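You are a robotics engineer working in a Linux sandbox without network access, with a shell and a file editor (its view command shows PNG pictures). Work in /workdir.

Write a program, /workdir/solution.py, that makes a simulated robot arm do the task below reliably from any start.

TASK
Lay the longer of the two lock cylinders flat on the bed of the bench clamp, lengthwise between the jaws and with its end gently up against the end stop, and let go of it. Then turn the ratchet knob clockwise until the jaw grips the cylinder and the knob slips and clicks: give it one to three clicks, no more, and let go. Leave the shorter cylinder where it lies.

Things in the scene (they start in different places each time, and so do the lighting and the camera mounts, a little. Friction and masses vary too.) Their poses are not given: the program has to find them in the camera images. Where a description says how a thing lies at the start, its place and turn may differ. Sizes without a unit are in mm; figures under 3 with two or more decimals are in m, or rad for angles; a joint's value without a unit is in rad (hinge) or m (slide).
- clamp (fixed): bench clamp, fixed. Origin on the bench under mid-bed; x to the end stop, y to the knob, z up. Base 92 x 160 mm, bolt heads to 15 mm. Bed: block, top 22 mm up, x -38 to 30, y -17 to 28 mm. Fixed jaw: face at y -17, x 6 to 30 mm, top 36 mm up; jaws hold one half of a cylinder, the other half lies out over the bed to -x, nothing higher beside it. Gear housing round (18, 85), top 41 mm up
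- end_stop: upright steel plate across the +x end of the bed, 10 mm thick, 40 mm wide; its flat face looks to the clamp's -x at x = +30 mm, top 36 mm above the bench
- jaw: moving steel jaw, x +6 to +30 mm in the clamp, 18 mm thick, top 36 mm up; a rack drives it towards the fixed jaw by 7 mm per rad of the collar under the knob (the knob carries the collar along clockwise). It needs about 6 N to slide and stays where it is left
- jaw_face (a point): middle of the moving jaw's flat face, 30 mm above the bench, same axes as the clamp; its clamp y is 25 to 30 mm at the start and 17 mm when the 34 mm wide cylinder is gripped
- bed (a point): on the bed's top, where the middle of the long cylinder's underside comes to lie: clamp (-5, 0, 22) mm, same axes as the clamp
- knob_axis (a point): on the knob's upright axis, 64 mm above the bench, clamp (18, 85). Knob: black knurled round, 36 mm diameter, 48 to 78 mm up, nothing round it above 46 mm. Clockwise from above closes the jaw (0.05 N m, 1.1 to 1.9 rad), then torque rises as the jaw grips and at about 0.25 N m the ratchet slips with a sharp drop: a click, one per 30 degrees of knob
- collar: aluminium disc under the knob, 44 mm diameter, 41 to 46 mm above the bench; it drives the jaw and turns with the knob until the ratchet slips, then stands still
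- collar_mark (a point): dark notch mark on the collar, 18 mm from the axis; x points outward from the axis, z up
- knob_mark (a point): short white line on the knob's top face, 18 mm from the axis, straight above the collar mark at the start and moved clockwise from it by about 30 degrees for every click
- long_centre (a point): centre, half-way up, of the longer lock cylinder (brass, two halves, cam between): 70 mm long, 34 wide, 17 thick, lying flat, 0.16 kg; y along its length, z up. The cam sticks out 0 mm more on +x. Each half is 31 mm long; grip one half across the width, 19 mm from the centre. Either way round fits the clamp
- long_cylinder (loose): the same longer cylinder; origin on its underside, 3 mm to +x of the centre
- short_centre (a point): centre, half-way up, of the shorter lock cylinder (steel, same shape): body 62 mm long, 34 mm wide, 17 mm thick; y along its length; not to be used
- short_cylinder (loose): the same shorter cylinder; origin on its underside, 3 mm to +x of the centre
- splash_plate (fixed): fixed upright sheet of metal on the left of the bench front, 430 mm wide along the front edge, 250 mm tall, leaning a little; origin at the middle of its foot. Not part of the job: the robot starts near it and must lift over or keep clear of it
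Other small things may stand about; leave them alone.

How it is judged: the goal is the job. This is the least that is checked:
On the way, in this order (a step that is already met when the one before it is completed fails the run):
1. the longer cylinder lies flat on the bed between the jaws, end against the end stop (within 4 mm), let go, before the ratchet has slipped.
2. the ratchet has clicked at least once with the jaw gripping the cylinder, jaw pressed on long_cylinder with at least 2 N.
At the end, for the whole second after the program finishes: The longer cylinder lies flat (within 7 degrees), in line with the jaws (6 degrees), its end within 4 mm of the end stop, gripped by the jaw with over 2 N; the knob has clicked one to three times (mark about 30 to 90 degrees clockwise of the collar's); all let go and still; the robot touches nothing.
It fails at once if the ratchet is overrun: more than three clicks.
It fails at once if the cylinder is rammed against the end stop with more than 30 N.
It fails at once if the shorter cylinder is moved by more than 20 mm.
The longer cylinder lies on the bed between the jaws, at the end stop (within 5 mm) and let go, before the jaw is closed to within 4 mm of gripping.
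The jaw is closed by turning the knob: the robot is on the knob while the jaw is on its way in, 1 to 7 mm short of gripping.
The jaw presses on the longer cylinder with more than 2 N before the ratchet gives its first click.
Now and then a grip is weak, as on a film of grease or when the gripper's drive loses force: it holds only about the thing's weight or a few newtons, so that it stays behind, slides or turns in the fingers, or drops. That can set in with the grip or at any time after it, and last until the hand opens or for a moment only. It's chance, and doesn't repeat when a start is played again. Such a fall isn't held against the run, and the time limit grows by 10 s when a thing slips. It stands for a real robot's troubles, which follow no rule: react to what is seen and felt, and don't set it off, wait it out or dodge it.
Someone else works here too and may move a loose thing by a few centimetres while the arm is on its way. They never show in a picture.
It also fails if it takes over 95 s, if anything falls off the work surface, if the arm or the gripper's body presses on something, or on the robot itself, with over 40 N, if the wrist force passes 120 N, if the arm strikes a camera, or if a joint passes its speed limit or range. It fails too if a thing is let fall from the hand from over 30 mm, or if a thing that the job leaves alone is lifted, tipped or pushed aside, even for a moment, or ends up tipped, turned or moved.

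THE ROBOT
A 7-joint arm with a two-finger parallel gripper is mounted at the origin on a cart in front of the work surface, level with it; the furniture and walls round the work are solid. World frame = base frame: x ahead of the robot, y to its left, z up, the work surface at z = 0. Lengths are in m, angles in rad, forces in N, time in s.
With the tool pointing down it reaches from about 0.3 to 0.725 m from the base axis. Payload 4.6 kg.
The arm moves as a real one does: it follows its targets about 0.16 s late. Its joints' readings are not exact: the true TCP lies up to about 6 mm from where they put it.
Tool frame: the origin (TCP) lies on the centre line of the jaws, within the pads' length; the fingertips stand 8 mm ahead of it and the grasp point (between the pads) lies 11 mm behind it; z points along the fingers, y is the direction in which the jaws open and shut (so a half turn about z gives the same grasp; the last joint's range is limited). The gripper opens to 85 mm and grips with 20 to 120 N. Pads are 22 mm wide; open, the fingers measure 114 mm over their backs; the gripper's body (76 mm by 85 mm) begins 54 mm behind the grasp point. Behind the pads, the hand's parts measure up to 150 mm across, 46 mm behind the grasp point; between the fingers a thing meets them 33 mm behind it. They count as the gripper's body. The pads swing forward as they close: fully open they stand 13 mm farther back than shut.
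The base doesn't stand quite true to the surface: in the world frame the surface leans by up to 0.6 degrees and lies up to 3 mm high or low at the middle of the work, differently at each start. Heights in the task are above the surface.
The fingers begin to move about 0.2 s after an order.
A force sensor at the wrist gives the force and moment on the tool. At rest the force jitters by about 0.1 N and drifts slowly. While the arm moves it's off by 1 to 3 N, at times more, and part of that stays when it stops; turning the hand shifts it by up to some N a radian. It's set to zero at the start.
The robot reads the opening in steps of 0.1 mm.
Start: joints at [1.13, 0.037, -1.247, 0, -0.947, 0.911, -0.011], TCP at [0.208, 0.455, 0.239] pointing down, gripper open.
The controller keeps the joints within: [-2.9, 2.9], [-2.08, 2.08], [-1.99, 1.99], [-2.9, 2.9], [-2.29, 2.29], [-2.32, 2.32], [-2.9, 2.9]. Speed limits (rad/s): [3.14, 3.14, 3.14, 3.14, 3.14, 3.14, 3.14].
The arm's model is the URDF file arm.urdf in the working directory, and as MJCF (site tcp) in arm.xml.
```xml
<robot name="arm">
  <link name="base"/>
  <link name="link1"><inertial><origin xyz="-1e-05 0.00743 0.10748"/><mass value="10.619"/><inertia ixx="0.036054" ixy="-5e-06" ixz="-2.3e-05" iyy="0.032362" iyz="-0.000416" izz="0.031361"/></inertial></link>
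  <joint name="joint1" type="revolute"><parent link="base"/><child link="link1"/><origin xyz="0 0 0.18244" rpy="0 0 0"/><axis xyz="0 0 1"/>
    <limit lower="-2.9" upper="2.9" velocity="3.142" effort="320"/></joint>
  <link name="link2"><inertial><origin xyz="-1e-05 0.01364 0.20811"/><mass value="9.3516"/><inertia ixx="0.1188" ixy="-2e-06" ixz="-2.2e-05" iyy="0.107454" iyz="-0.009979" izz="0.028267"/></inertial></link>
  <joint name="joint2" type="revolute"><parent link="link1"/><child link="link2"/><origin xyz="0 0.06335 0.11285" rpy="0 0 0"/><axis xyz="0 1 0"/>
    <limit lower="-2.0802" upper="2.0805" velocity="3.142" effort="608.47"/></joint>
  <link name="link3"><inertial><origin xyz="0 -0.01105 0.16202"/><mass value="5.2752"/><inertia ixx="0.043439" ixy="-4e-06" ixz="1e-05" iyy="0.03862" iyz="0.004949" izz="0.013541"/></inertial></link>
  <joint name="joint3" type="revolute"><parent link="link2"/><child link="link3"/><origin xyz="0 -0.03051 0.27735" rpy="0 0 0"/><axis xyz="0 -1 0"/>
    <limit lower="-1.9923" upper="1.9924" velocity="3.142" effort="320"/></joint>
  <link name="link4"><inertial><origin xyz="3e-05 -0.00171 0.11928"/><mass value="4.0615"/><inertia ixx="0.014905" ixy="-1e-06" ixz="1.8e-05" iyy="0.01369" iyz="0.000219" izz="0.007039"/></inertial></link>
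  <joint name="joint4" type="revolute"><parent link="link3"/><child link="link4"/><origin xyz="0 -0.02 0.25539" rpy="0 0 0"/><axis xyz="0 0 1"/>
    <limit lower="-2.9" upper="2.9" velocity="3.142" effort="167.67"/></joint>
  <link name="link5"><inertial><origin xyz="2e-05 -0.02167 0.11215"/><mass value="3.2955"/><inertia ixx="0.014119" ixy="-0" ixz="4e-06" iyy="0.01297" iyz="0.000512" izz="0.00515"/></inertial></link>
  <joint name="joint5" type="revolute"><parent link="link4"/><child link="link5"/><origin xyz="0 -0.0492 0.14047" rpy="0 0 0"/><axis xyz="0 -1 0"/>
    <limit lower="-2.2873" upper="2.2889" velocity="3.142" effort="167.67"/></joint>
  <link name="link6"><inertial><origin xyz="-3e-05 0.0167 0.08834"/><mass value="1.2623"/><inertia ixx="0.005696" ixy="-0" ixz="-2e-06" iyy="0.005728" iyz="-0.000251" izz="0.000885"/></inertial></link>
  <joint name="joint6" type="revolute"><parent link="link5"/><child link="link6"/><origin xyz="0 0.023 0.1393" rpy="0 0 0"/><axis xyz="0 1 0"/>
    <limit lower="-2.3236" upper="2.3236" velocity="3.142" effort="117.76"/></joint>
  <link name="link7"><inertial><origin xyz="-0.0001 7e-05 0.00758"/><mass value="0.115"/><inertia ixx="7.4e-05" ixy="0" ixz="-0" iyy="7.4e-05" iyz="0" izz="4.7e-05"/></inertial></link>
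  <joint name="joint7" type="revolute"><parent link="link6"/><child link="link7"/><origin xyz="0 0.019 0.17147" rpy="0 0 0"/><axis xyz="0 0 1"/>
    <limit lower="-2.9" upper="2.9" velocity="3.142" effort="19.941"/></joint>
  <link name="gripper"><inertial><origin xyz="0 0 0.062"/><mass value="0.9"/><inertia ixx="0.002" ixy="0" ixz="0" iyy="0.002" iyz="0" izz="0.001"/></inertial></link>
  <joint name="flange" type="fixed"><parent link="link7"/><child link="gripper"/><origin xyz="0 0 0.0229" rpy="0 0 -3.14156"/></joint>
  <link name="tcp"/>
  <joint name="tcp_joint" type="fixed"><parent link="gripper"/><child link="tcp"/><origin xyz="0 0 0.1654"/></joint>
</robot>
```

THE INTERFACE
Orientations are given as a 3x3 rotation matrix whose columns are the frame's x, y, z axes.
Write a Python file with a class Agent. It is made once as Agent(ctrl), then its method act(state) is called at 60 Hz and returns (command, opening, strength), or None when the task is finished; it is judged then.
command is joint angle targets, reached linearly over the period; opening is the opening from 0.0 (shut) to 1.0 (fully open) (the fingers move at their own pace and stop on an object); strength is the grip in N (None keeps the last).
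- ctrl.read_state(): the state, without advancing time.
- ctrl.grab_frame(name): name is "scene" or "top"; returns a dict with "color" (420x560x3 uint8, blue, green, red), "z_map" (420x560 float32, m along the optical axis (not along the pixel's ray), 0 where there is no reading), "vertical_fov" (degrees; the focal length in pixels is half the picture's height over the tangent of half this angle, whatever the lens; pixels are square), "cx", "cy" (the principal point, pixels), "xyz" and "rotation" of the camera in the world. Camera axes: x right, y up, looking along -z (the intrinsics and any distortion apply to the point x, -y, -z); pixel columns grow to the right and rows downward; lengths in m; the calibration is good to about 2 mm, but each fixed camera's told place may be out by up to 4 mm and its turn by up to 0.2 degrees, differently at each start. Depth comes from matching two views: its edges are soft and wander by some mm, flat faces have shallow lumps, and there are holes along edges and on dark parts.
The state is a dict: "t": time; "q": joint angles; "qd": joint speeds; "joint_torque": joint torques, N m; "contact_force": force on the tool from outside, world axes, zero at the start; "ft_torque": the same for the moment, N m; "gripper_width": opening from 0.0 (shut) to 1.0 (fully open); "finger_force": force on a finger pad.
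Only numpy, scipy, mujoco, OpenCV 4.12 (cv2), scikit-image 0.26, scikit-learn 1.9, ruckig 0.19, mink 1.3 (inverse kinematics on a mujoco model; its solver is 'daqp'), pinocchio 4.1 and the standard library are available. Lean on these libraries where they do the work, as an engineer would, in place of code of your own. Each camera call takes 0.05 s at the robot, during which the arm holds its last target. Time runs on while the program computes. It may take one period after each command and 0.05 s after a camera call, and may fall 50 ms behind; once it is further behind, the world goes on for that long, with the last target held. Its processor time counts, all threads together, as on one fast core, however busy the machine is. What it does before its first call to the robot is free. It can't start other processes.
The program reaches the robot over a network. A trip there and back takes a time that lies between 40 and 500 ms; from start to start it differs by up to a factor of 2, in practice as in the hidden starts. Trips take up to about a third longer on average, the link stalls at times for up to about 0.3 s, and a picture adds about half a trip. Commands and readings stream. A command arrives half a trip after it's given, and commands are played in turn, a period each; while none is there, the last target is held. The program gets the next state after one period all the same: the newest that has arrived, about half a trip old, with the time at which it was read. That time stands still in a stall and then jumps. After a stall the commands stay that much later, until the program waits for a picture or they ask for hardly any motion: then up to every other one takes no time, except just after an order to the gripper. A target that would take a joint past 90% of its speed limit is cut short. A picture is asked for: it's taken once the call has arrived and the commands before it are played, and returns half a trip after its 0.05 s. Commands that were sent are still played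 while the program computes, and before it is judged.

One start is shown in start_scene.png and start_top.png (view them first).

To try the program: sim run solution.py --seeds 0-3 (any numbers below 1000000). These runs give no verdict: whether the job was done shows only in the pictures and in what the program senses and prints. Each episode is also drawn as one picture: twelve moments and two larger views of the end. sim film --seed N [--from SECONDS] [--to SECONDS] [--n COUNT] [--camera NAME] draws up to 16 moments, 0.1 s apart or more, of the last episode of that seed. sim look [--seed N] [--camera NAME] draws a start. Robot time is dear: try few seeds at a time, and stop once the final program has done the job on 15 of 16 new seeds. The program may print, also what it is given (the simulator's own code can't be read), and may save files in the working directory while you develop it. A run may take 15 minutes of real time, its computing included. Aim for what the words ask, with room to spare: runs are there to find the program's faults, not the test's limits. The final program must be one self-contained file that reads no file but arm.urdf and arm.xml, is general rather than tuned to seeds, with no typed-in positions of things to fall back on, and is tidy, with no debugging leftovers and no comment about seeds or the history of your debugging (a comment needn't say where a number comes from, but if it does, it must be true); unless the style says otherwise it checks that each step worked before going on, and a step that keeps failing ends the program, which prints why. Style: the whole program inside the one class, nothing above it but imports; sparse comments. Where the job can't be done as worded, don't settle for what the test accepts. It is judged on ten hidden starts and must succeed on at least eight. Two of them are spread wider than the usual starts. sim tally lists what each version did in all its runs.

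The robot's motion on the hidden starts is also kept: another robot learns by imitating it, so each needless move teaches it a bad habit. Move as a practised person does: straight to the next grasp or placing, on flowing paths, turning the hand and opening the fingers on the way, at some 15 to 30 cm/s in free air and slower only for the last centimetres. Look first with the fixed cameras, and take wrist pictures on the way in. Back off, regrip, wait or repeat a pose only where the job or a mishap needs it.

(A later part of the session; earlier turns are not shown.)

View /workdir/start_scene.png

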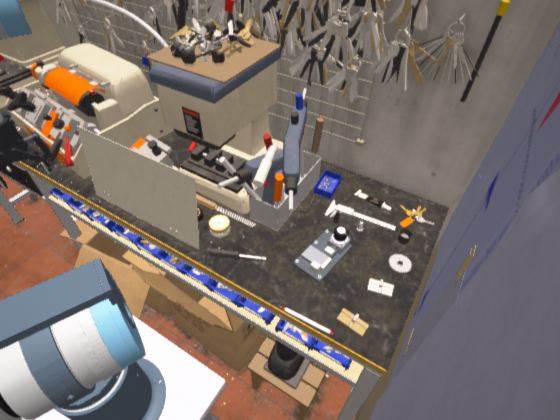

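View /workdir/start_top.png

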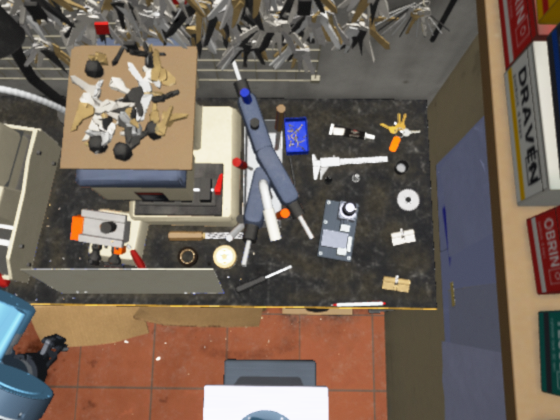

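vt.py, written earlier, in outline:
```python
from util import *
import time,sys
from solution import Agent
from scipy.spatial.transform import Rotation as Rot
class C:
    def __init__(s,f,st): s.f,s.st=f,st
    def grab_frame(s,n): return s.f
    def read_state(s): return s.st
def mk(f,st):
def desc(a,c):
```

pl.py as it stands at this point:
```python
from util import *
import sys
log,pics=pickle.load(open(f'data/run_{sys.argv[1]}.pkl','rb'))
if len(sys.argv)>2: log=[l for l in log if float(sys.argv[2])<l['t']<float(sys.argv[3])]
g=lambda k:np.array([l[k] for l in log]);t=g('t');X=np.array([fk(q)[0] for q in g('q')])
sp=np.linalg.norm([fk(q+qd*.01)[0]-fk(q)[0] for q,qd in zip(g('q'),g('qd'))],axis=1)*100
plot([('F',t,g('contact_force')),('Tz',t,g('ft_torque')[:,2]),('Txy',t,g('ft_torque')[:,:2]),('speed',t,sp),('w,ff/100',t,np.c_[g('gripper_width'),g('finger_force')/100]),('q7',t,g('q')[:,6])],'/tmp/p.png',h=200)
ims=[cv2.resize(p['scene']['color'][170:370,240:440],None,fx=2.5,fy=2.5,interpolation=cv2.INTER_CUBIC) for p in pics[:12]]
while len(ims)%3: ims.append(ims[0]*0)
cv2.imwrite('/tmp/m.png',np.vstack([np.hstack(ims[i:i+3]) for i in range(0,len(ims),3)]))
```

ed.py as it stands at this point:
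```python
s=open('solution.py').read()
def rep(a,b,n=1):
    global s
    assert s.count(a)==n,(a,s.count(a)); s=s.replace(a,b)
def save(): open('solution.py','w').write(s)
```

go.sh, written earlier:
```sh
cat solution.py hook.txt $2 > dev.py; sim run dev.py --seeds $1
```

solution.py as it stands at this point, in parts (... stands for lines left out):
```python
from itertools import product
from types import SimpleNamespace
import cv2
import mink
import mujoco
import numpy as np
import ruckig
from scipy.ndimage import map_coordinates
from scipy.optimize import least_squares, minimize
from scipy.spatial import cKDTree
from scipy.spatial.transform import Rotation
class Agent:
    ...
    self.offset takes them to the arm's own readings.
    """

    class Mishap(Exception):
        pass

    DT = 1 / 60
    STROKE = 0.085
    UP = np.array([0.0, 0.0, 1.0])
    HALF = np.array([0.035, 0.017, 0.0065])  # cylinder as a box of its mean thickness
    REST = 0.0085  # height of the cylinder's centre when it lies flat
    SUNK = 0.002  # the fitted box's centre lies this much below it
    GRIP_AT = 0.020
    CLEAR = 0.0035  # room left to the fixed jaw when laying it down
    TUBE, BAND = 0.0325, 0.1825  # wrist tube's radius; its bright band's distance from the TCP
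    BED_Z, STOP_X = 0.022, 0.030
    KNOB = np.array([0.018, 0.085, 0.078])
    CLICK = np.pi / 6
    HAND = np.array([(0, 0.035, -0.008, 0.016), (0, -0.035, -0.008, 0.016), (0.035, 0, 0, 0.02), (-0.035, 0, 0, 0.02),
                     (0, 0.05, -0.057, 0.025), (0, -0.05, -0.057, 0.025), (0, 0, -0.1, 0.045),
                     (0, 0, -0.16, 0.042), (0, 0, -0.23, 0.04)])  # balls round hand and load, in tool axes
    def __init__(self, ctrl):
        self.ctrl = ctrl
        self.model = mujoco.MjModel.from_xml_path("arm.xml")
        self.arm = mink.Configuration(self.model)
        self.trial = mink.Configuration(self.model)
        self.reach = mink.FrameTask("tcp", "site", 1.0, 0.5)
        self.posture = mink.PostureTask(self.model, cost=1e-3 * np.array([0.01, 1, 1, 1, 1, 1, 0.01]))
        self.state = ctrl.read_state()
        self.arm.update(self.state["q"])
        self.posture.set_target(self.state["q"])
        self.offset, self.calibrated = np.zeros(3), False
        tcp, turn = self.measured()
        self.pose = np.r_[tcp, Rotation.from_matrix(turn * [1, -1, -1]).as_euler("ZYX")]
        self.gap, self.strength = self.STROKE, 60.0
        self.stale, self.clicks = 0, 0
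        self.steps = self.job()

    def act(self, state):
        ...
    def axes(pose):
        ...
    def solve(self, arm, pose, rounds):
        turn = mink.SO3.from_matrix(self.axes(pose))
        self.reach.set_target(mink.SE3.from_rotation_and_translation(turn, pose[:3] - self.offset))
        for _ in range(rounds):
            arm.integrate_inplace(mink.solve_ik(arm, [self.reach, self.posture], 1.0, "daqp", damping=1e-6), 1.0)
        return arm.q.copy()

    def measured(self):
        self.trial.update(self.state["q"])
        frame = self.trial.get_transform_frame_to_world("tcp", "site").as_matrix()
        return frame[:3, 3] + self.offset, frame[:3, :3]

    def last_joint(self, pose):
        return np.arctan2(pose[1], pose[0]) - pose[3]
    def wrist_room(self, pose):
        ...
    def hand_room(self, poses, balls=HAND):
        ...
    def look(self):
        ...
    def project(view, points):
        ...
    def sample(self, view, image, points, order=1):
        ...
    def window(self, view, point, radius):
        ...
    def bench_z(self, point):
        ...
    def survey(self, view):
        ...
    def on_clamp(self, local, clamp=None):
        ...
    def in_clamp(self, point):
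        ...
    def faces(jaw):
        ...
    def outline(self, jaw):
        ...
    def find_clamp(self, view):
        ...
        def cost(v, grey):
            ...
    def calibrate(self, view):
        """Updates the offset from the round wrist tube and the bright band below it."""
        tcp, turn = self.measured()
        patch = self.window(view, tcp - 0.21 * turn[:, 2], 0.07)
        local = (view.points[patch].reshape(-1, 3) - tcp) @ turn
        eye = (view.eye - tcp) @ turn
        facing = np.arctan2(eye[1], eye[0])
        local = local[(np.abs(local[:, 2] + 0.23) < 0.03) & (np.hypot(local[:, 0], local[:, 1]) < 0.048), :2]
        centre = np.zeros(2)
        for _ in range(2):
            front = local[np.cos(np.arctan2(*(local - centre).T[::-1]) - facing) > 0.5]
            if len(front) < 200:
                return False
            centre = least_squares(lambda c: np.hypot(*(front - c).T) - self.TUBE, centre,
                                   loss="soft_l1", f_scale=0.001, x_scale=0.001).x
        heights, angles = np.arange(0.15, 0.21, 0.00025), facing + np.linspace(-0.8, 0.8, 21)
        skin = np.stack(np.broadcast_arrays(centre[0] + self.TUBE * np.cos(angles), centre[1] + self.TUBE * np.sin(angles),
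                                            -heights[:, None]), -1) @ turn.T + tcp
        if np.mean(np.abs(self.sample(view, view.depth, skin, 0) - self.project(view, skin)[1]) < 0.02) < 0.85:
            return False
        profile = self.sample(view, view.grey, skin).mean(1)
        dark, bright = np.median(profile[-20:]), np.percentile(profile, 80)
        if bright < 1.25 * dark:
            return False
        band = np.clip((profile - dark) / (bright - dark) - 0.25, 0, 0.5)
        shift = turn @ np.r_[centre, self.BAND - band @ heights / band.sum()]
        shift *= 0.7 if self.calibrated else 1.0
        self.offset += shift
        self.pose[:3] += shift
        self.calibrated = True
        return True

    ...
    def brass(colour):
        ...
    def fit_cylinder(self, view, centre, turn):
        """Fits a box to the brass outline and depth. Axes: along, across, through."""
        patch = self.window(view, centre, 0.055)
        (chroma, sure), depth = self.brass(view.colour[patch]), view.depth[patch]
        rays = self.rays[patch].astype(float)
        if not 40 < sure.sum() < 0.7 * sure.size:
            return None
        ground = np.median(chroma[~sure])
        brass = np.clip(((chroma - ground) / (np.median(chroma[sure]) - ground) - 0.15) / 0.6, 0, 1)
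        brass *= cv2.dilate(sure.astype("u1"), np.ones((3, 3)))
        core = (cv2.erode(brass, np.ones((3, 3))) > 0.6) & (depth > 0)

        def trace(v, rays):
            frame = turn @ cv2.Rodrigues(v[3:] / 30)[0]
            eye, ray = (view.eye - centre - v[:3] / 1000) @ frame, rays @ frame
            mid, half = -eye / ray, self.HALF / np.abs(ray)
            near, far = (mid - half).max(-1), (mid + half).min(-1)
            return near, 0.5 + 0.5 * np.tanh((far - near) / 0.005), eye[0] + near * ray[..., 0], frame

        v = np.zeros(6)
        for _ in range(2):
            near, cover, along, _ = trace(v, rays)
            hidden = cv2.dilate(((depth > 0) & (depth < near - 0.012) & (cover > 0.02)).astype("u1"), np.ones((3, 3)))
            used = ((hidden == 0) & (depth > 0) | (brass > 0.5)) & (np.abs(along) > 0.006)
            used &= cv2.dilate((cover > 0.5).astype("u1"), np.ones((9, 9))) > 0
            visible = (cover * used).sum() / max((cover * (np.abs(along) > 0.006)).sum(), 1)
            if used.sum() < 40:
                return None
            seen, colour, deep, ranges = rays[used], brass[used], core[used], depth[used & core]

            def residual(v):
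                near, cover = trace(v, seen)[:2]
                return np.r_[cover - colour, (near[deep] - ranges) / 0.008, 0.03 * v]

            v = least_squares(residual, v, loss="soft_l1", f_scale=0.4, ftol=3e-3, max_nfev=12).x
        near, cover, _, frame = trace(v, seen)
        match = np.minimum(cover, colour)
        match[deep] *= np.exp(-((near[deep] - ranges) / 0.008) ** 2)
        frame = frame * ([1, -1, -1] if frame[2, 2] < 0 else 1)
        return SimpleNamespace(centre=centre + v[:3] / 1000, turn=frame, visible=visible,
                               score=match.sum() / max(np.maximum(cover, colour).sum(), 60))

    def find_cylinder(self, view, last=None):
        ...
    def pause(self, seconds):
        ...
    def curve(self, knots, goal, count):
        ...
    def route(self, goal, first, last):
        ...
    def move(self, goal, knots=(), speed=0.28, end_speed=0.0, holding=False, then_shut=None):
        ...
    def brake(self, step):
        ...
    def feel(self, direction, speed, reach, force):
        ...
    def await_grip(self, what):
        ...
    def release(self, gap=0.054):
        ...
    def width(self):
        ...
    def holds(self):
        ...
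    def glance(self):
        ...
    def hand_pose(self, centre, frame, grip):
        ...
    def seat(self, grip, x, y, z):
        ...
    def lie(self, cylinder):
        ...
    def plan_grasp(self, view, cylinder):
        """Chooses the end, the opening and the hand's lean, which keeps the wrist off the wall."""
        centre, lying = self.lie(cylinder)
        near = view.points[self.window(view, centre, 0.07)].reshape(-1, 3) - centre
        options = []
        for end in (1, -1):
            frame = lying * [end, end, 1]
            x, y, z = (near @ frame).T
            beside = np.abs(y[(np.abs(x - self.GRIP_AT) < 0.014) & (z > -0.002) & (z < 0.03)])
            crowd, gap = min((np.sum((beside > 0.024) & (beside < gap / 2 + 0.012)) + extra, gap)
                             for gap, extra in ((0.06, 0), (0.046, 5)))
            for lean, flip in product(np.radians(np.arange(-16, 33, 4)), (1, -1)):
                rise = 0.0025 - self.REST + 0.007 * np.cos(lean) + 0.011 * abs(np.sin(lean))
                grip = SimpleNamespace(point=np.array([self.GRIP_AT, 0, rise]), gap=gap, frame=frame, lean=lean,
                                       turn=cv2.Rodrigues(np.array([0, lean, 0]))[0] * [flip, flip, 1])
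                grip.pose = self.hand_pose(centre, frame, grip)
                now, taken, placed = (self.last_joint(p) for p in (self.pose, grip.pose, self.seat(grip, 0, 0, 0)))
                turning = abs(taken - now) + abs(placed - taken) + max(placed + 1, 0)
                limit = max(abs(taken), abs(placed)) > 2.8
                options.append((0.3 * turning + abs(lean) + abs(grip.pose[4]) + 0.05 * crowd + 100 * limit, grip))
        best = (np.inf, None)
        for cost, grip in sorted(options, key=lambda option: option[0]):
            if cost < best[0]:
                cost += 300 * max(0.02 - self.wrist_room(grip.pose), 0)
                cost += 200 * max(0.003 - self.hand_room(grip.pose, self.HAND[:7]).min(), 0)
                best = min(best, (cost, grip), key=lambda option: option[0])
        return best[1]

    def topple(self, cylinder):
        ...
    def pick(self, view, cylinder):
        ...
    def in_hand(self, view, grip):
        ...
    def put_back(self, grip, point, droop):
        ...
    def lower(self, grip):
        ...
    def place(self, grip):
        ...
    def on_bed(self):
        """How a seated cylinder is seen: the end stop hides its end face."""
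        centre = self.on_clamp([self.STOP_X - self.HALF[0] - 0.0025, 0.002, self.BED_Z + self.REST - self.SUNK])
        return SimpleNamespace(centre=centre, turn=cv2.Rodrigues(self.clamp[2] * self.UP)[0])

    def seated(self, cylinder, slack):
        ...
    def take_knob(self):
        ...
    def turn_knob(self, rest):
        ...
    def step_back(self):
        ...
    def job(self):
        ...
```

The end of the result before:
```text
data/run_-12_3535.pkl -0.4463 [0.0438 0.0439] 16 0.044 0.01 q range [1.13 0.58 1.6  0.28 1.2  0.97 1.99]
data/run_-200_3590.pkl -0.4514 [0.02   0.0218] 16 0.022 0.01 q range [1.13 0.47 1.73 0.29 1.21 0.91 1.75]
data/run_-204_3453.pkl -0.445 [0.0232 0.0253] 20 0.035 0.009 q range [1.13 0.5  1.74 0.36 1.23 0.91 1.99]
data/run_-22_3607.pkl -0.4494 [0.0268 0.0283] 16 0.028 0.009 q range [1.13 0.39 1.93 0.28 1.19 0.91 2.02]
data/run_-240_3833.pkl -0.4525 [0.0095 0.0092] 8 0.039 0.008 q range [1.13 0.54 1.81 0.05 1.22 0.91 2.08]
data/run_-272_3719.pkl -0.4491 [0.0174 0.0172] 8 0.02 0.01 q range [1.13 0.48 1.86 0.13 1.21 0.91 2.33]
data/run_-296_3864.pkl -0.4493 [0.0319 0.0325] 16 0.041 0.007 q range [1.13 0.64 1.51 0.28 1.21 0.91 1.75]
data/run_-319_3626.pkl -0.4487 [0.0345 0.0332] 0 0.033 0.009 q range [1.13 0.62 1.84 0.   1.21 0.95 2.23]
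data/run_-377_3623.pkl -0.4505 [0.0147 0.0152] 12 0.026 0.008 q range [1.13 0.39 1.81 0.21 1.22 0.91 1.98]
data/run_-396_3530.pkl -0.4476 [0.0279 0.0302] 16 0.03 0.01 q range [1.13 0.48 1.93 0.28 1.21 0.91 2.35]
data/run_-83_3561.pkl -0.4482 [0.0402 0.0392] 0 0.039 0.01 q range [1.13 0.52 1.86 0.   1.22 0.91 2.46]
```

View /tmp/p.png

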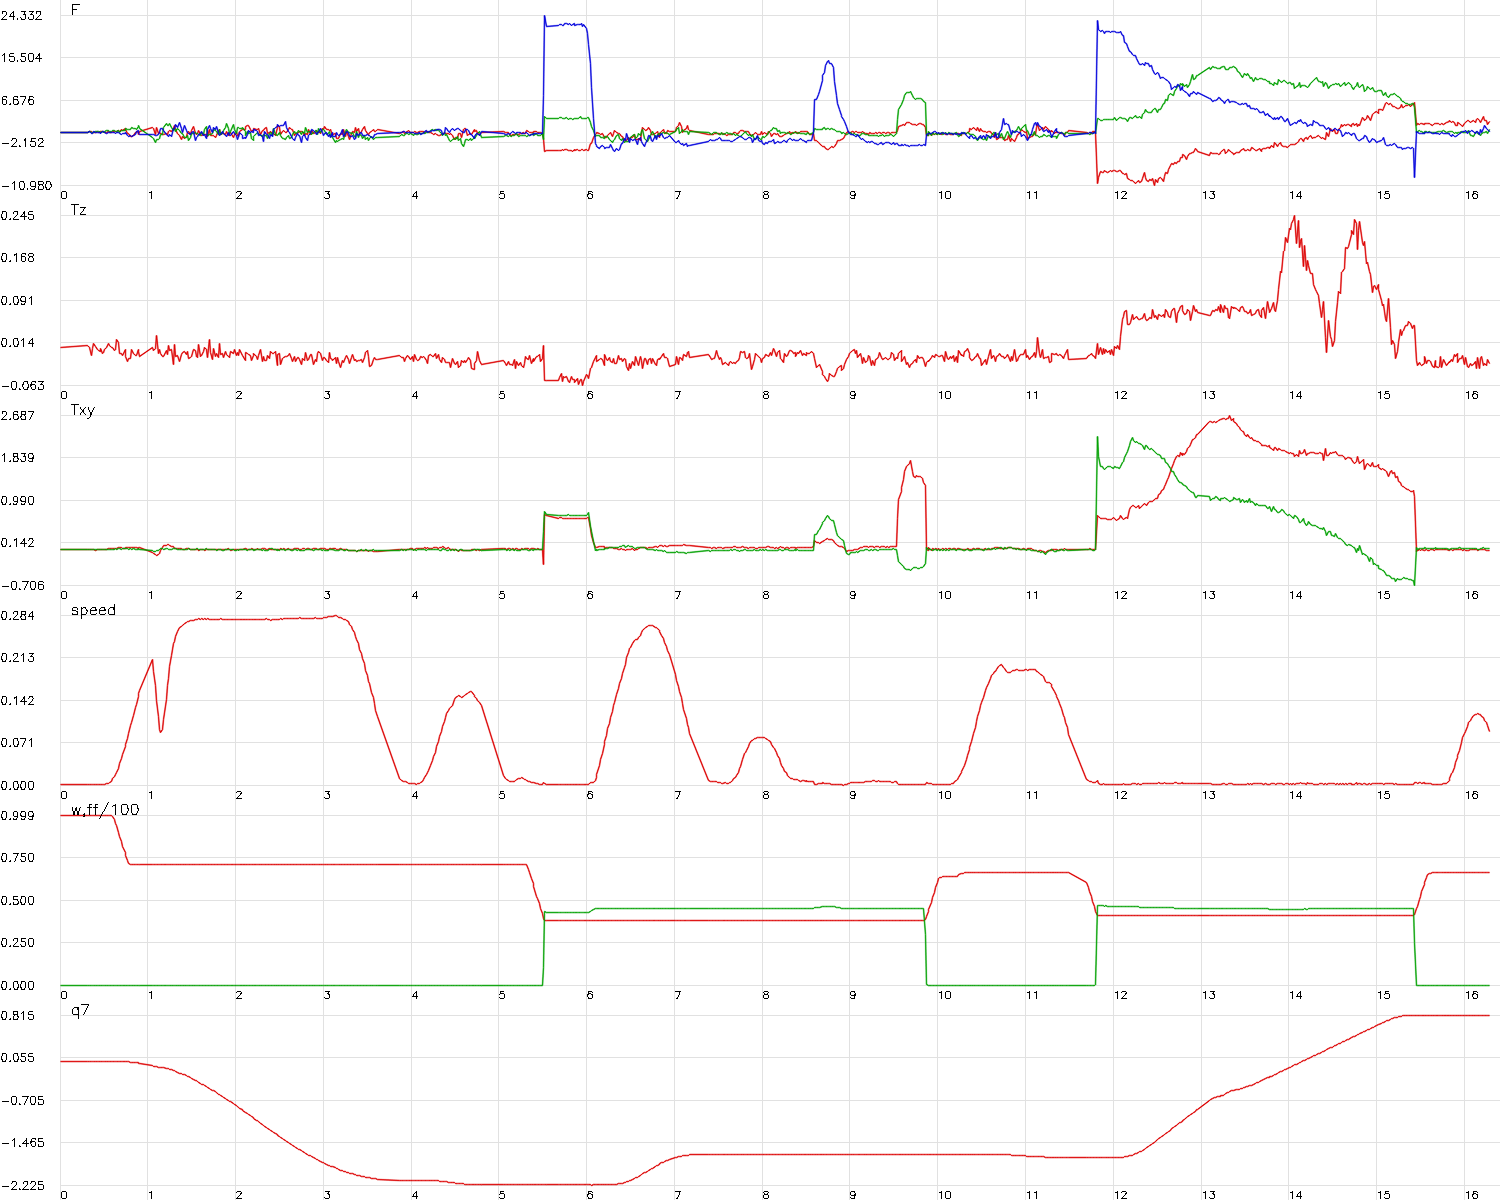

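```bash
cd /workdir; cat > mkf.py <<'E'
import sys
cond,mm,dur=sys.argv[1:4]
open('fault.txt','w').write(f'''
_B2=Agent
class Agent(_B2):
    left=None;grip=None
    def place(s,g):
        s.grip=g;s.t0=s.state['t'];yield from super().place(g)
    def lower(s,g):
        s.tag='lower';yield from super().lower(g)
    def act(s,st):
        r=super().act(st)
        if r is None: return r
        c=s.in_clamp(s.pose[:3]) if hasattr(s,'clamp') else None
        if s.left is None and s.grip and ({cond}): s.left={dur};s.say('FAULT',c*1e3)
        if s.left and s.left>0:
            s.left-=1
            if r[1]>0: s.left=0
            else: return r[0],{mm}/85,r[2]
        return r
''')
E
python mkf.py "st['t']>s.t0+.5" 34.3 25; bash go.sh 7 fault.txt | grep -v drawn
python mkf.py "s.tag=='knob' and st['q'][6]>-1.0" 37.5 900; bash go.sh 12 fault.txt | grep -v drawn
python mkf.py "c[0]<0 and st['t']>s.t0+.5" 34.3 25; bash go.sh 13 fault.txt | grep -v drawn
```

```text
seed 7: ran (24.69 s, 0.24 s of it while the program computed)
  peaks (forces smoothed over 0.04 s; joint_speed as a share of its limit): {'wrist_N': 17.8, 'joint_speed': 0.54}
  printed:
    0.11 clamp [ 456.8 -141.3  261. ] jaw 28.2
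    0.11 cyl [ 555.4 -392.1    4.4] [103.8  -0.4 -18.9] 0.9 0.95 clampframe [232.2 136.8   5.9]
    0.11 grasp [ 550.6 -372.7   11.3  103.8   20.     0. ] 0.06 q7 -2.41 room 0.04
    4.62 cal True [-3.2 -3.1  2.7]
    4.62 cyl [ 555.3 -392.1    4.9] [104.3  -1.1 -18.9] 0.87 0.95 clampframe [232.2 136.7   6.4]
    4.62 grasp [ 550.3 -372.7   11.3  104.3   20.     0. ] 0.06 q7 -2.42 room 0.039
    6.07 shut 31.8 43.7 [-1.8  2.8  9.4]
    6.58 FAULT [189.8 101.   52. ]
    Recovering: the cylinder slipped out of the fingers
    8.99 cal True [-1.7 -3.7  0.8]
    8.99 cyl [ 504.1 -322.8    5.2] [106.5   1.  -15.6] 0.89 0.96 clampframe [171.8  75.3   6.3]
    8.99 grasp [ 498.4 -303.6    9.8  106.5    8.     0. ] 0.06 q7 -2.41 room 0.036
    10.61 cal True [-2.4 -3.2  1.6]
    10.61 cyl [ 503.6 -323.     5.7] [106.7   0.5 -22.4] 0.87 0.96 clampframe [172.1  74.8   6.9]
    10.61 grasp [ 497.9 -303.9    9.8  106.8    8.     0. ] 0.06 q7 -2.41 room 0.036
    12.30 shut 32.0 43.0 [-2.6  3.5 16.6]
    14.22 cal True [-2.3 -4.5  2.5]
    14.22 cyl [ 461.1 -132.4   66.8] [ 83.4  -0.9 -12.3] 0.86 0.75 clampframe [-9.4  2.8 66.4]
    14.22 inhand [-2.4  0.2 -0.2] 1
    15.53 feel True 8.6 [-28.    3.6  34.2]
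    16.54 feel True 2.7 [-25.2   3.5  35.2]
    18.67 cyl [ 461.7 -135.2   29.1] [-97.9   2.4  19.6] 0.91 0.87 clampframe [-6.8  3.9 28.7]
    18.87 shut 34.6 47.1 [-4.5  2.5 17.2]
    22.05 knob 2 [16.5 85.3 62.1]
    23.37 cyl [ 458.  -133.9   28.6] [-99.6   2.1  21.3] 0.9 0.87 clampframe [-7.5  0.  28.2]
    log -405_3804
1 run
seed 12: ran (22.2 s, 0.17 s of it while the program computed)
  peaks (forces smoothed over 0.04 s; joint_speed as a share of its limit): {'wrist_N': 30.12, 'joint_speed': 0.53}
  printed:
    0.11 clamp [ 501.6 -136.5  260. ] jaw 28.1
    0.11 cyl [ 528.8 -325.1    7. ] [113.7   1.2 -16.9] 0.9 0.95 clampframe [181.1  59.5   7.1]
    0.11 grasp [ 520.8 -306.8   10.9  113.7    8.     0. ] 0.06 q7 -2.52 room 0.026
    4.38 cal True [-3.5 -1.4  0.7]
    4.38 cyl [ 529.4 -325.1    6.6] [114.5  -0.5 -13.3] 0.87 0.94 clampframe [181.   60.    6.7]
    4.38 grasp [ 521.1 -306.9   10.9  114.5    8.     0. ] 0.06 q7 -2.53 room 0.025
    5.81 shut 32.0 43.1 [-2.1  2.2 15.8]
    7.66 cal True [-1.7 -3.6 -0.5]
    7.66 cyl [ 508.9 -125.4   63.2] [ 79.2   0.  -16.3] 0.85 0.7 clampframe [-12.1   5.3  64.8]
    7.66 inhand [-5.6  0.5 -1. ] 0
    9.10 feel True 8.6 [-25.4   3.5  33. ]
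    10.15 feel True 2.8 [-22.5   3.5  33.9]
    12.25 cyl [ 506.8 -129.8   26.4] [-102.4   -2.3   15.9] 0.91 0.86 clampframe [-7.4  3.9 28. ]
    12.45 shut 34.6 45.6 [-9.4  2.9 25.1]
    13.58 FAULT [18.  83.7 62.3]
    Recovering: the knob slipped in the fingers
    17.97 cyl [ 502.4 -129.1   27. ] [-103.2   -2.    16.1] 0.87 0.86 clampframe [-7.4 -0.4 28.6]
    18.17 shut 34.6 43.5 [-9.9  7.6 26.5]
    19.60 knob 2 [16.1 83.5 62.3]
    20.88 cyl [ 502.7 -129.1   26.5] [-101.9   -0.7   19.8] 0.89 0.86 clampframe [-7.4 -0.2 28.2]
    log -135_3611
1 run
seed 13: ran (32.77 s, 0.41 s of it while the program computed)
  peaks (forces smoothed over 0.04 s; joint_speed as a share of its limit): {'wrist_N': 32.77, 'joint_speed': 0.67}; upsets: ['long_cylinder was moved 32 mm at 3.0 s']
  printed:
    0.11 clamp [ 442.7 -120.7  262.3] jaw 29.4
    0.11 cyl [ 448.  -309.2    9.4] [122.7  -0.3 -14.9] 0.88 0.96 clampframe [186.1  30.5   6.8]
    0.11 grasp [ 458.8 -326.    14.2  -57.3  -12.     0. ] 0.06 q7 0.38 room 0.03
    4.46 cal True [-4.4 -1.9  4.3]
    4.46 cyl [ 431.4 -335.4   10.2] [124.2  -1.4 -19.2] 0.89 1.0 clampframe [214.3  17.5   7.6]
    4.46 grasp [ 442.6 -351.9   14.9  -55.9  -16.    -0. ] 0.06 q7 0.3 room 0.025
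    5.98 shut 31.8 43.6 [ 0.6  4.1 11.8]
    7.73 FAULT [-1.9 -6.4 80.9]
    8.52 cal True [-3.2 -3.5  4.4]
    8.52 cyl [ 449.4 -107.8   31.2] [-99.6   0.7 -19.9] 0.88 0.81 clampframe [-13.7   4.9  28. ]
    8.52 inhand [-6.8  0.  37.4] 1
    Recovering: the cylinder slipped out of the fingers
    10.38 cal True [-2.8 -3.7  3.8]
    10.38 cyl [ 450.1 -107.2   31. ] [-99.8   0.7 -20.3] 0.89 0.92 clampframe [-14.3   5.5  27.8]
    10.38 grasp [453.5 -87.5  34.   80.2   0.    0. ] 0.06 q7 -1.59 room 0.201
    12.19 shut 32.2 42.3 [-3.5  0.9 23.4]
    13.13 cal True [-2.  -3.1  2.5]
    13.13 cyl [ 449.3 -112.    65.6] [81.3 -4.2 22.2] 0.89 0.76 clampframe [-9.4  5.4 62.4]
    13.13 inhand [ 0.4  1.  -0.1] 4
    14.02 feel True 8.3 [-28.6   3.8  41.6]
    16.72 feel False 9.1 [-19.4   3.4  42.6]
    Recovering: the end stop was not felt
    18.40 cal True [-2.5 -3.4  3.1]
    18.40 cyl [ 446.7 -124.9   38.4] [82.1 14.3 21.1] 0.83 0.99 clampframe [ 3.7  4.6 35.2]
    18.40 grasp [ 449.5 -104.9   38.5   82.1    2.3    0. ] 0.06 q7 -1.66 room 0.198
    19.73 shut 32.0 43.0 [-1.6  1.4 18.1]
    21.02 cal True [-2.3 -3.6  3.1]
    21.02 cyl [ 448.3 -110.2   67.1] [81.5 -1.6 22.1] 0.88 0.61 clampframe [-11.2   4.2  63.9]
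    21.02 inhand [-2.9  0.4  0.2] 2
    22.78 feel True 26.3 [-28.    3.5  33.2]
    23.92 feel True 1.9 [-26.1   3.4  34.3]
    26.27 cyl [ 447.2 -113.4   31.1] [-100.     0.5  -20.4] 0.87 0.91 clampframe [-7.7  3.5 27.9]
    26.48 shut 34.5 46.7 [-3.5  1.6 17.2]
    30.06 knob 2 [14.4 84.8 62.1]
    31.38 cyl [ 445.7 -113.2   30.9] [-97.9   0.6 -21.2] 0.87 0.89 clampframe [-7.8  2.  27.7]
    log -131_3662
1 run
```

```bash
cd /workdir; python - <<'E'
from vt import *
R=[]
for fn in sorted(glob.glob('data/run_*')):
    log,pics=pickle.load(open(fn,'rb'))
    a=mk(pics[0]['scene'],pics[0]['st']);v=a.look();a.survey(v);a.find_clamp(v);c=a.find_cylinder(v)
    ctr,fr=a.lie(c);fr=fr*(1 if fr[1,0]>0 else [-1,-1,1])
    xs=np.arange(-.05,.05,.0002);out=[]
    for z in(.0135,):
      P=ctr+xs[:,None,None]*fr[:,0]+np.linspace(0.002,.012,6)[None,:,None]*fr[:,1]+[0,0,z-.0085]
      for im in (v.grey,a.brass(v.colour)[0],v.colour[...,0],v.colour[...,2]):
        p=a.sample(v,im,P).mean(1);lo=np.median(np.r_[p[:40],p[-40:]]);hi=np.median(p[130:190]);k=np.where(p>(lo+hi)/2)[0];out+=[xs[k[0]]*1e3+35,xs[k[-1]]*1e3-35]
    sp=[np.linalg.norm(fk(p['st']['q']+.01*p['st']['qd'])[0]-fk(p['st']['q'])[0])*1e5 for p in pics[1:3]]
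    print(fn,np.round(out,1),np.round(sp));R.append(out)
print(np.mean(R,0))
E
python pl.py -131_3662
```

View /tmp/m.png

```text
data/run_-12_3535.pkl [1.  0.4 0.8 0.6 1.  0.2 0.8 0.4] [15.  7.]
data/run_-131_3662.pkl [1.6 1.2 1.8 1.8 1.2 0.8 1.6 1.2] [7. 8.]
data/run_-135_3611.pkl [1.2 1.6 1.  2.  1.4 1.4 1.2 1.6] [14.  8.]
data/run_-200_3590.pkl [-1.4 -1.2 -1.4 -1.  -1.4 -1.4 -1.4 -1.2] [ 1. 14.]
data/run_-204_3453.pkl [-1.  -1.  -1.  -0.8 -1.  -1.  -1.  -1. ] [13.  7.]
data/run_-22_3607.pkl [ 0.2  0.2  0.2  0.6  0.4 -0.   0.2  0.4] [13.  6.]
data/run_-240_3833.pkl [-0.4 -0.4 -1.  -0.  -0.2 -0.4 -0.6 -0.2] [9. 6.]
data/run_-272_3719.pkl [0.6 0.6 0.4 1.  0.6 0.4 0.4 0.8] [7. 7.]
data/run_-296_3864.pkl [-1.2 -0.4 -1.8 -0.  -1.  -0.6 -1.4 -0.2] [8. 9.]
data/run_-319_3626.pkl [-0.4 -0.2 -0.4 -0.  -0.4 -0.4 -0.6 -0.2] [13.  9.]
data/run_-377_3623.pkl [-0.6 -0.8 -1.4 -0.6 -0.2 -1.  -0.8 -0.8] [12.  1.]
data/run_-396_3530.pkl [0.6 1.  0.6 1.4 0.8 0.8 0.6 1.2] [8. 9.]
data/run_-405_3804.pkl [0.8 1.  1.2 1.4 0.4 0.8 0.8 1. ] [13.  1.]
data/run_-83_3561.pkl [0.2 0.6 0.4 0.6 0.2 0.6 0.2 0.6] [1. 8.]
[ 0.0857  0.1857 -0.0429  0.5     0.1286  0.0143 -0.      0.2571]
```

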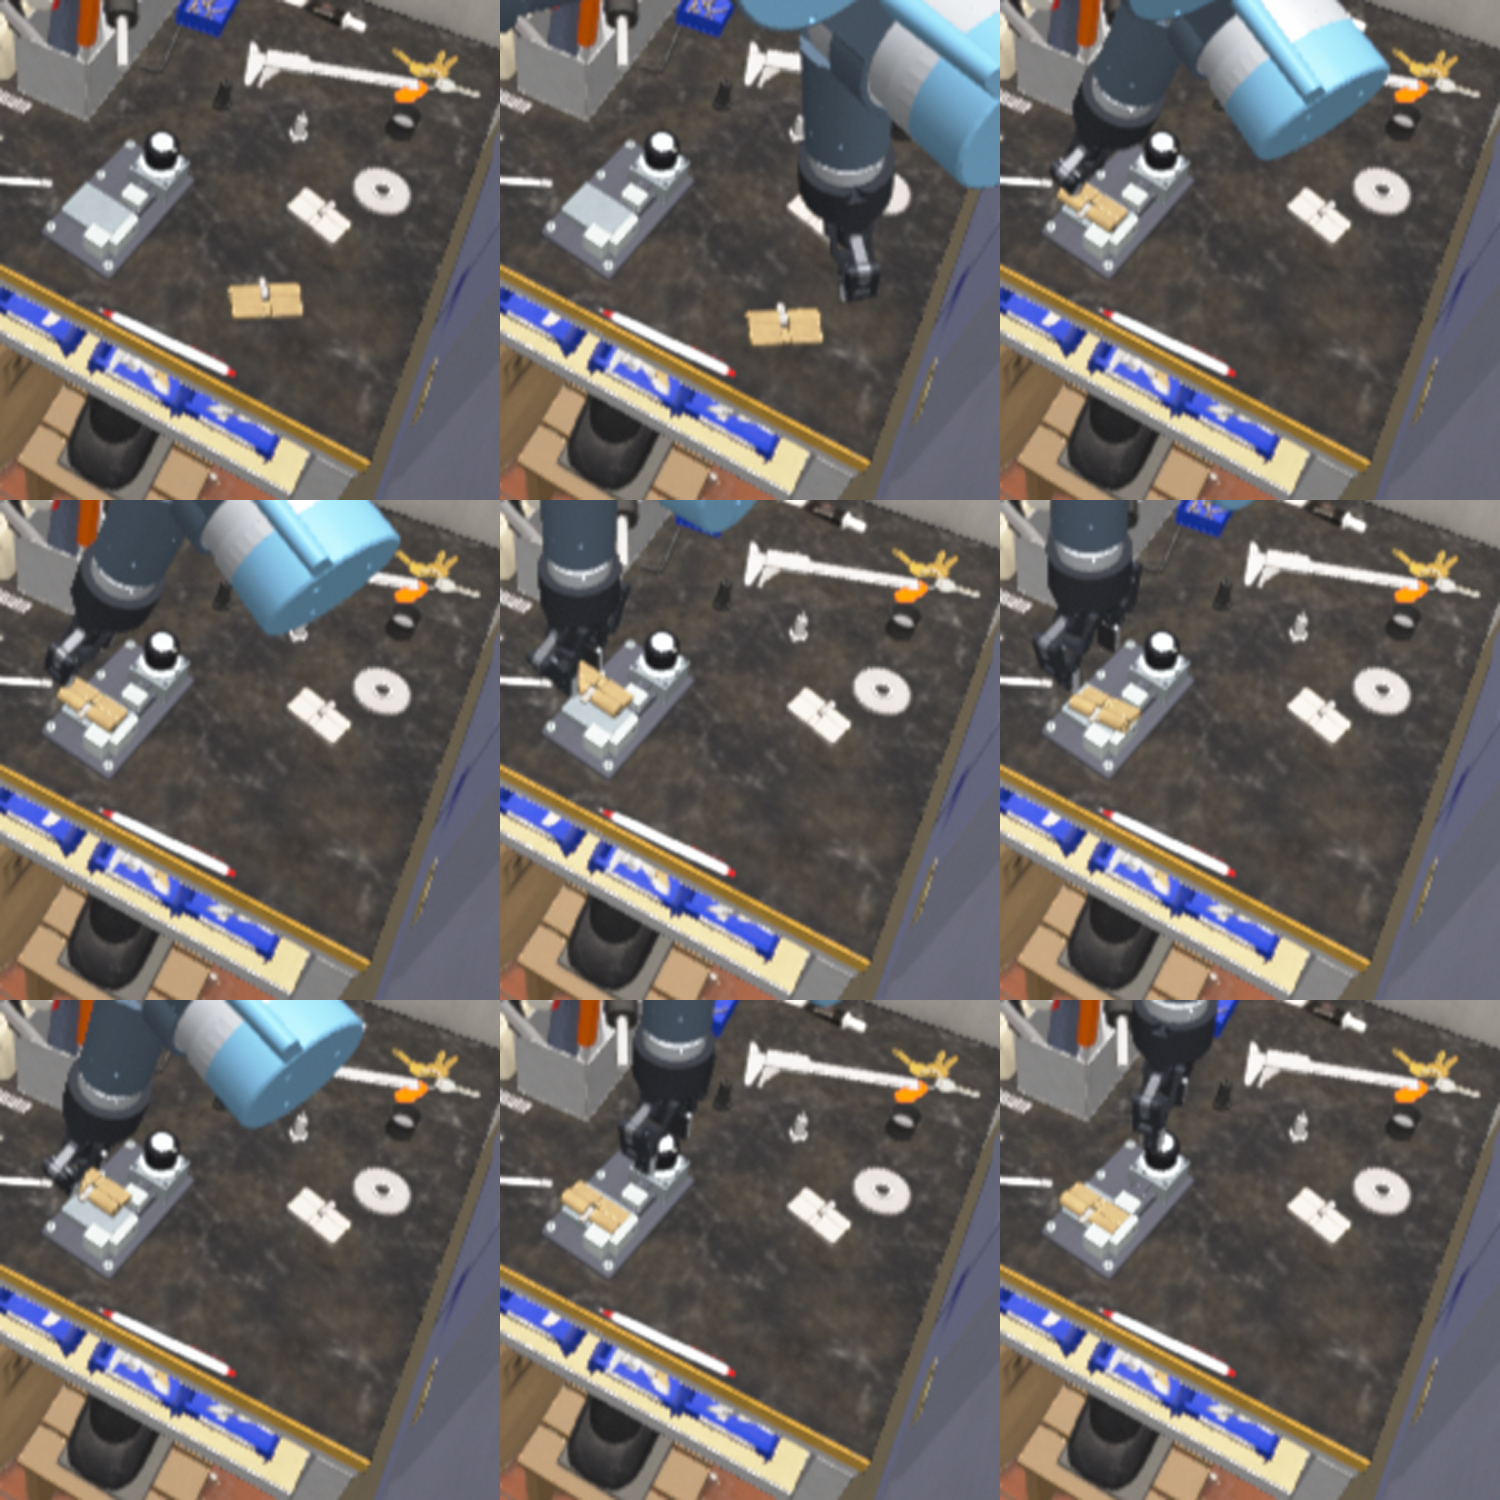

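```bash
cd /workdir; python - <<'E'
from ed import *
rep('''        return SimpleNamespace(centre=centre + v[:3] / 1000, turn=frame, visible=visible,
                               score=match.sum() / max(np.maximum(cover, colour).sum(), 60))
''','''        return SimpleNamespace(centre=self.by_ends(view, centre + v[:3] / 1000, frame), turn=frame, visible=visible,
                               score=match.sum() / max(np.maximum(cover, colour).sum(), 60))

    def by_ends(self, view, centre, frame):
        """Slides the centre lengthwise to suit those ends of the upper face that are in plain view."""
        along, across, through = frame.T
        face = centre + self.HALF[2] * through * np.sign(through @ (view.eye - centre))
        beyond, shifts = np.linspace(-0.008, 0.008, 81), []
        for end in (1, -1):
            points = face + end * (self.HALF[0] + beyond[:, None, None]) * along + np.outer([-8, -4, 0, 4, 8], across) / 1000
            chroma = self.brass(np.stack([self.sample(view, view.colour[..., k], points) for k in range(3)], -1))[0].mean(1)
            depth = self.sample(view, view.depth, points, 0)
            hidden = (depth > 0) & (depth < self.project(view, points)[1] - 0.01)
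            inner, outer = chroma[:10].mean(), chroma[-10:].mean()
            if hidden.mean() < 0.05 and inner > outer + 30:
                shifts.append(end * beyond[np.sum(chroma > (inner + outer) / 2) - 1])
        return centre + (np.mean(shifts) if shifts else 0) * along
''')
rep('''    def measured(self):
        self.trial.update(self.state["q"])''','''    def measured(self, ago=0.0):
        self.trial.update(self.state["q"] - ago * self.state["qd"])''')
rep("        tcp, turn = self.measured()\n        patch","        tcp, turn = self.measured(self.EXPOSURE)\n        patch")
rep("        tcp, turn = self.measured()\n        frame","        tcp, turn = self.measured(self.EXPOSURE)\n        frame")
rep("    STROKE = 0.085\n","    EXPOSURE = 0.06  # age of a picture against the state read after it\n    STROKE = 0.085\n")
rep('''        """How a seated cylinder is seen: the end stop hides its end face."""
        centre = self.on_clamp([self.STOP_X - self.HALF[0] - 0.0025,''','''        centre = self.on_clamp([self.STOP_X - self.HALF[0],''')
rep('''                now, taken, placed = (self.last_joint(p) for p in (self.pose, grip.pose, self.seat(grip, 0, 0, 0)))
                turning = abs(taken - now) + abs(placed - taken) + max(placed + 1, 0)
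                limit = max(abs(taken), abs(placed)) > 2.8
''','''                laid = self.seat(grip, 0, 0, 0)
                turning = abs(grip.pose[3] - self.pose[3]) + abs(laid[3] - grip.pose[3]) + max(self.last_joint(laid) + 1, 0)
                limit = max(abs(self.last_joint(grip.pose)), abs(self.last_joint(laid))) > 2.85
''')
save()
E
cat > vt2.py <<'E'
from vt import *
from types import SimpleNamespace
for fn in sorted(glob.glob('data/run_*')):
    log,pics=pickle.load(open(fn,'rb'))
    a=mk(pics[0]['scene'],pics[0]['st']);v=a.look();a.survey(v);a.find_clamp(v);out=[]
    for p in pics[1:]:
        if np.linalg.norm(p['scene']['xyz']-v.eye)>.01 or abs(p['scene']['xyz'][2]-v.eye[2])>.01: continue
        a.ctrl.f=p['scene'];a.ctrl.st=p['st'];w=a.look();a.calibrated=False;a.offset=p['offset'].copy();ok=a.calibrate(w)
        c=a.find_cylinder(w)
        if c is None: out.append('None');continue
        x=a.in_clamp(c.centre)*1e3;t=a.in_clamp(a.measured(.06)[0])*1e3
        out.append(f"{(a.offset*1e3).round(1) if ok else '-'}"+(f" held {x[0]-t[0]:.1f}" if 55<x[2]<75 else f" bed {x[0]:.1f}" if abs(x[0])<20 else ''))
    L=[l for l in log if l['tag']=='feel'];print(fn[9:-4],*out)
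E
python vt2.py
```

```text
-12_3535 [-1.5  0.2  7.3] [-0.3 -1.1  6.5] held 20.3 [-1.7 -0.7  8.7] bed -6.3 [-1.5 -0.8  5.9] bed -6.9
-131_3662 [-4.1 -2.3  4.3] [-2.6 -4.   4. ] bed -10.7 [-2.6 -3.8  3.6] bed -10.9 [-1.8 -3.1  2.4] held 24.3 [-2.8 -3.5  3.5] bed 7.7 [-2.2 -3.8  3.2] held 20.9 [-3.3 -4.3  5.4] bed -7.3 [-3.8 -4.2  3.1] bed -7.3
-135_3611 [-3.1 -1.9  0.4] [-0.6 -4.4 -1.2] held 17.2 [-1.6 -3.6  0.1] bed -6.4 [-1.2 -3.2 -0.9] bed -6.4 [-1.8 -3.4 -2.6] bed -6.9
-200_3590 [-2.8 -1.2  2.6] [-2.1 -3.   2.5] held 21.1 [-2.3 -1.6  3.4] bed -6.4 [-2.5 -2.1  1.4] bed -6.7 -
-204_3453 [-6.5 -1.   3.9] [-5.  -2.6  4.3] [-5.3 -1.3  5.3] bed -6.0 [-5.8 -2.5  3.4] bed -6.2
-22_3607 [ 0.6 -3.  -0.1] [ 1.6 -3.3 -0.3] held 21.1 [ 2.5 -4.3  0.4] bed -6.6 [ 1.4 -3.  -1.6] bed -7.0
-240_3833 [-4.3 -3.2  3. ] [-2.9 -4.5  2.8] held 21.2 [-4.2 -5.6  3.3] bed -6.4 [-4.3 -5.6  1.9] bed -7.1
-272_3719 [-1.2 -1.2  1.4] [-0.7 -2.1  1.6] held 20.5 [-1.2 -2.2  3. ] bed -6.1 [-0.9 -2.7  0.2] bed -6.6
-296_3864 [-2.8  0.2 -1.8] [-0.9 -0.8 -1.1] held 21.7 [-2.  -0.7 -0.1] bed -6.7 [-2.1  0.  -1.7] bed -6.7
-319_3626 [-1.4  0.   4.1] [-1.6 -1.2  5. ] held 22.1 [-1.4 -2.3  5.5] bed -6.9 [-1.4 -1.7  2.2] bed -7.3
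-377_3623 [-2.8 -5.5  5.2] [-1.7 -6.6  4.4] [-0.8 -7.2  5.1] held 20.9 [-1.  -7.2  5.6] bed -5.6 [-1.3 -7.   2.6] bed -5.8
-396_3530 [-4.8 -2.4 -0.1] [-3.9 -3.6  0.2] held 20.3 [-4.1 -3.5  1.2] bed -6.5 [-3.9 -3.4 -2. ] bed -6.6
-405_3804 [-2.8 -3.6  2.4] [-1.1 -4.   0.1] [-2.5 -3.3  1.7] [-1.8 -4.8  2.4] held 20.8 [-2.7 -3.4  2.6] bed -6.5 [-2.6 -3.9  0.3] bed -7.1
-83_3561 [-4.2 -1.7  1.6] [-4.1 -3.1  2.4] held 20.1 [-3.7 -3.1  2.7] bed -7.1 [-3.6 -3.2  0.4] bed -7.1 None
```

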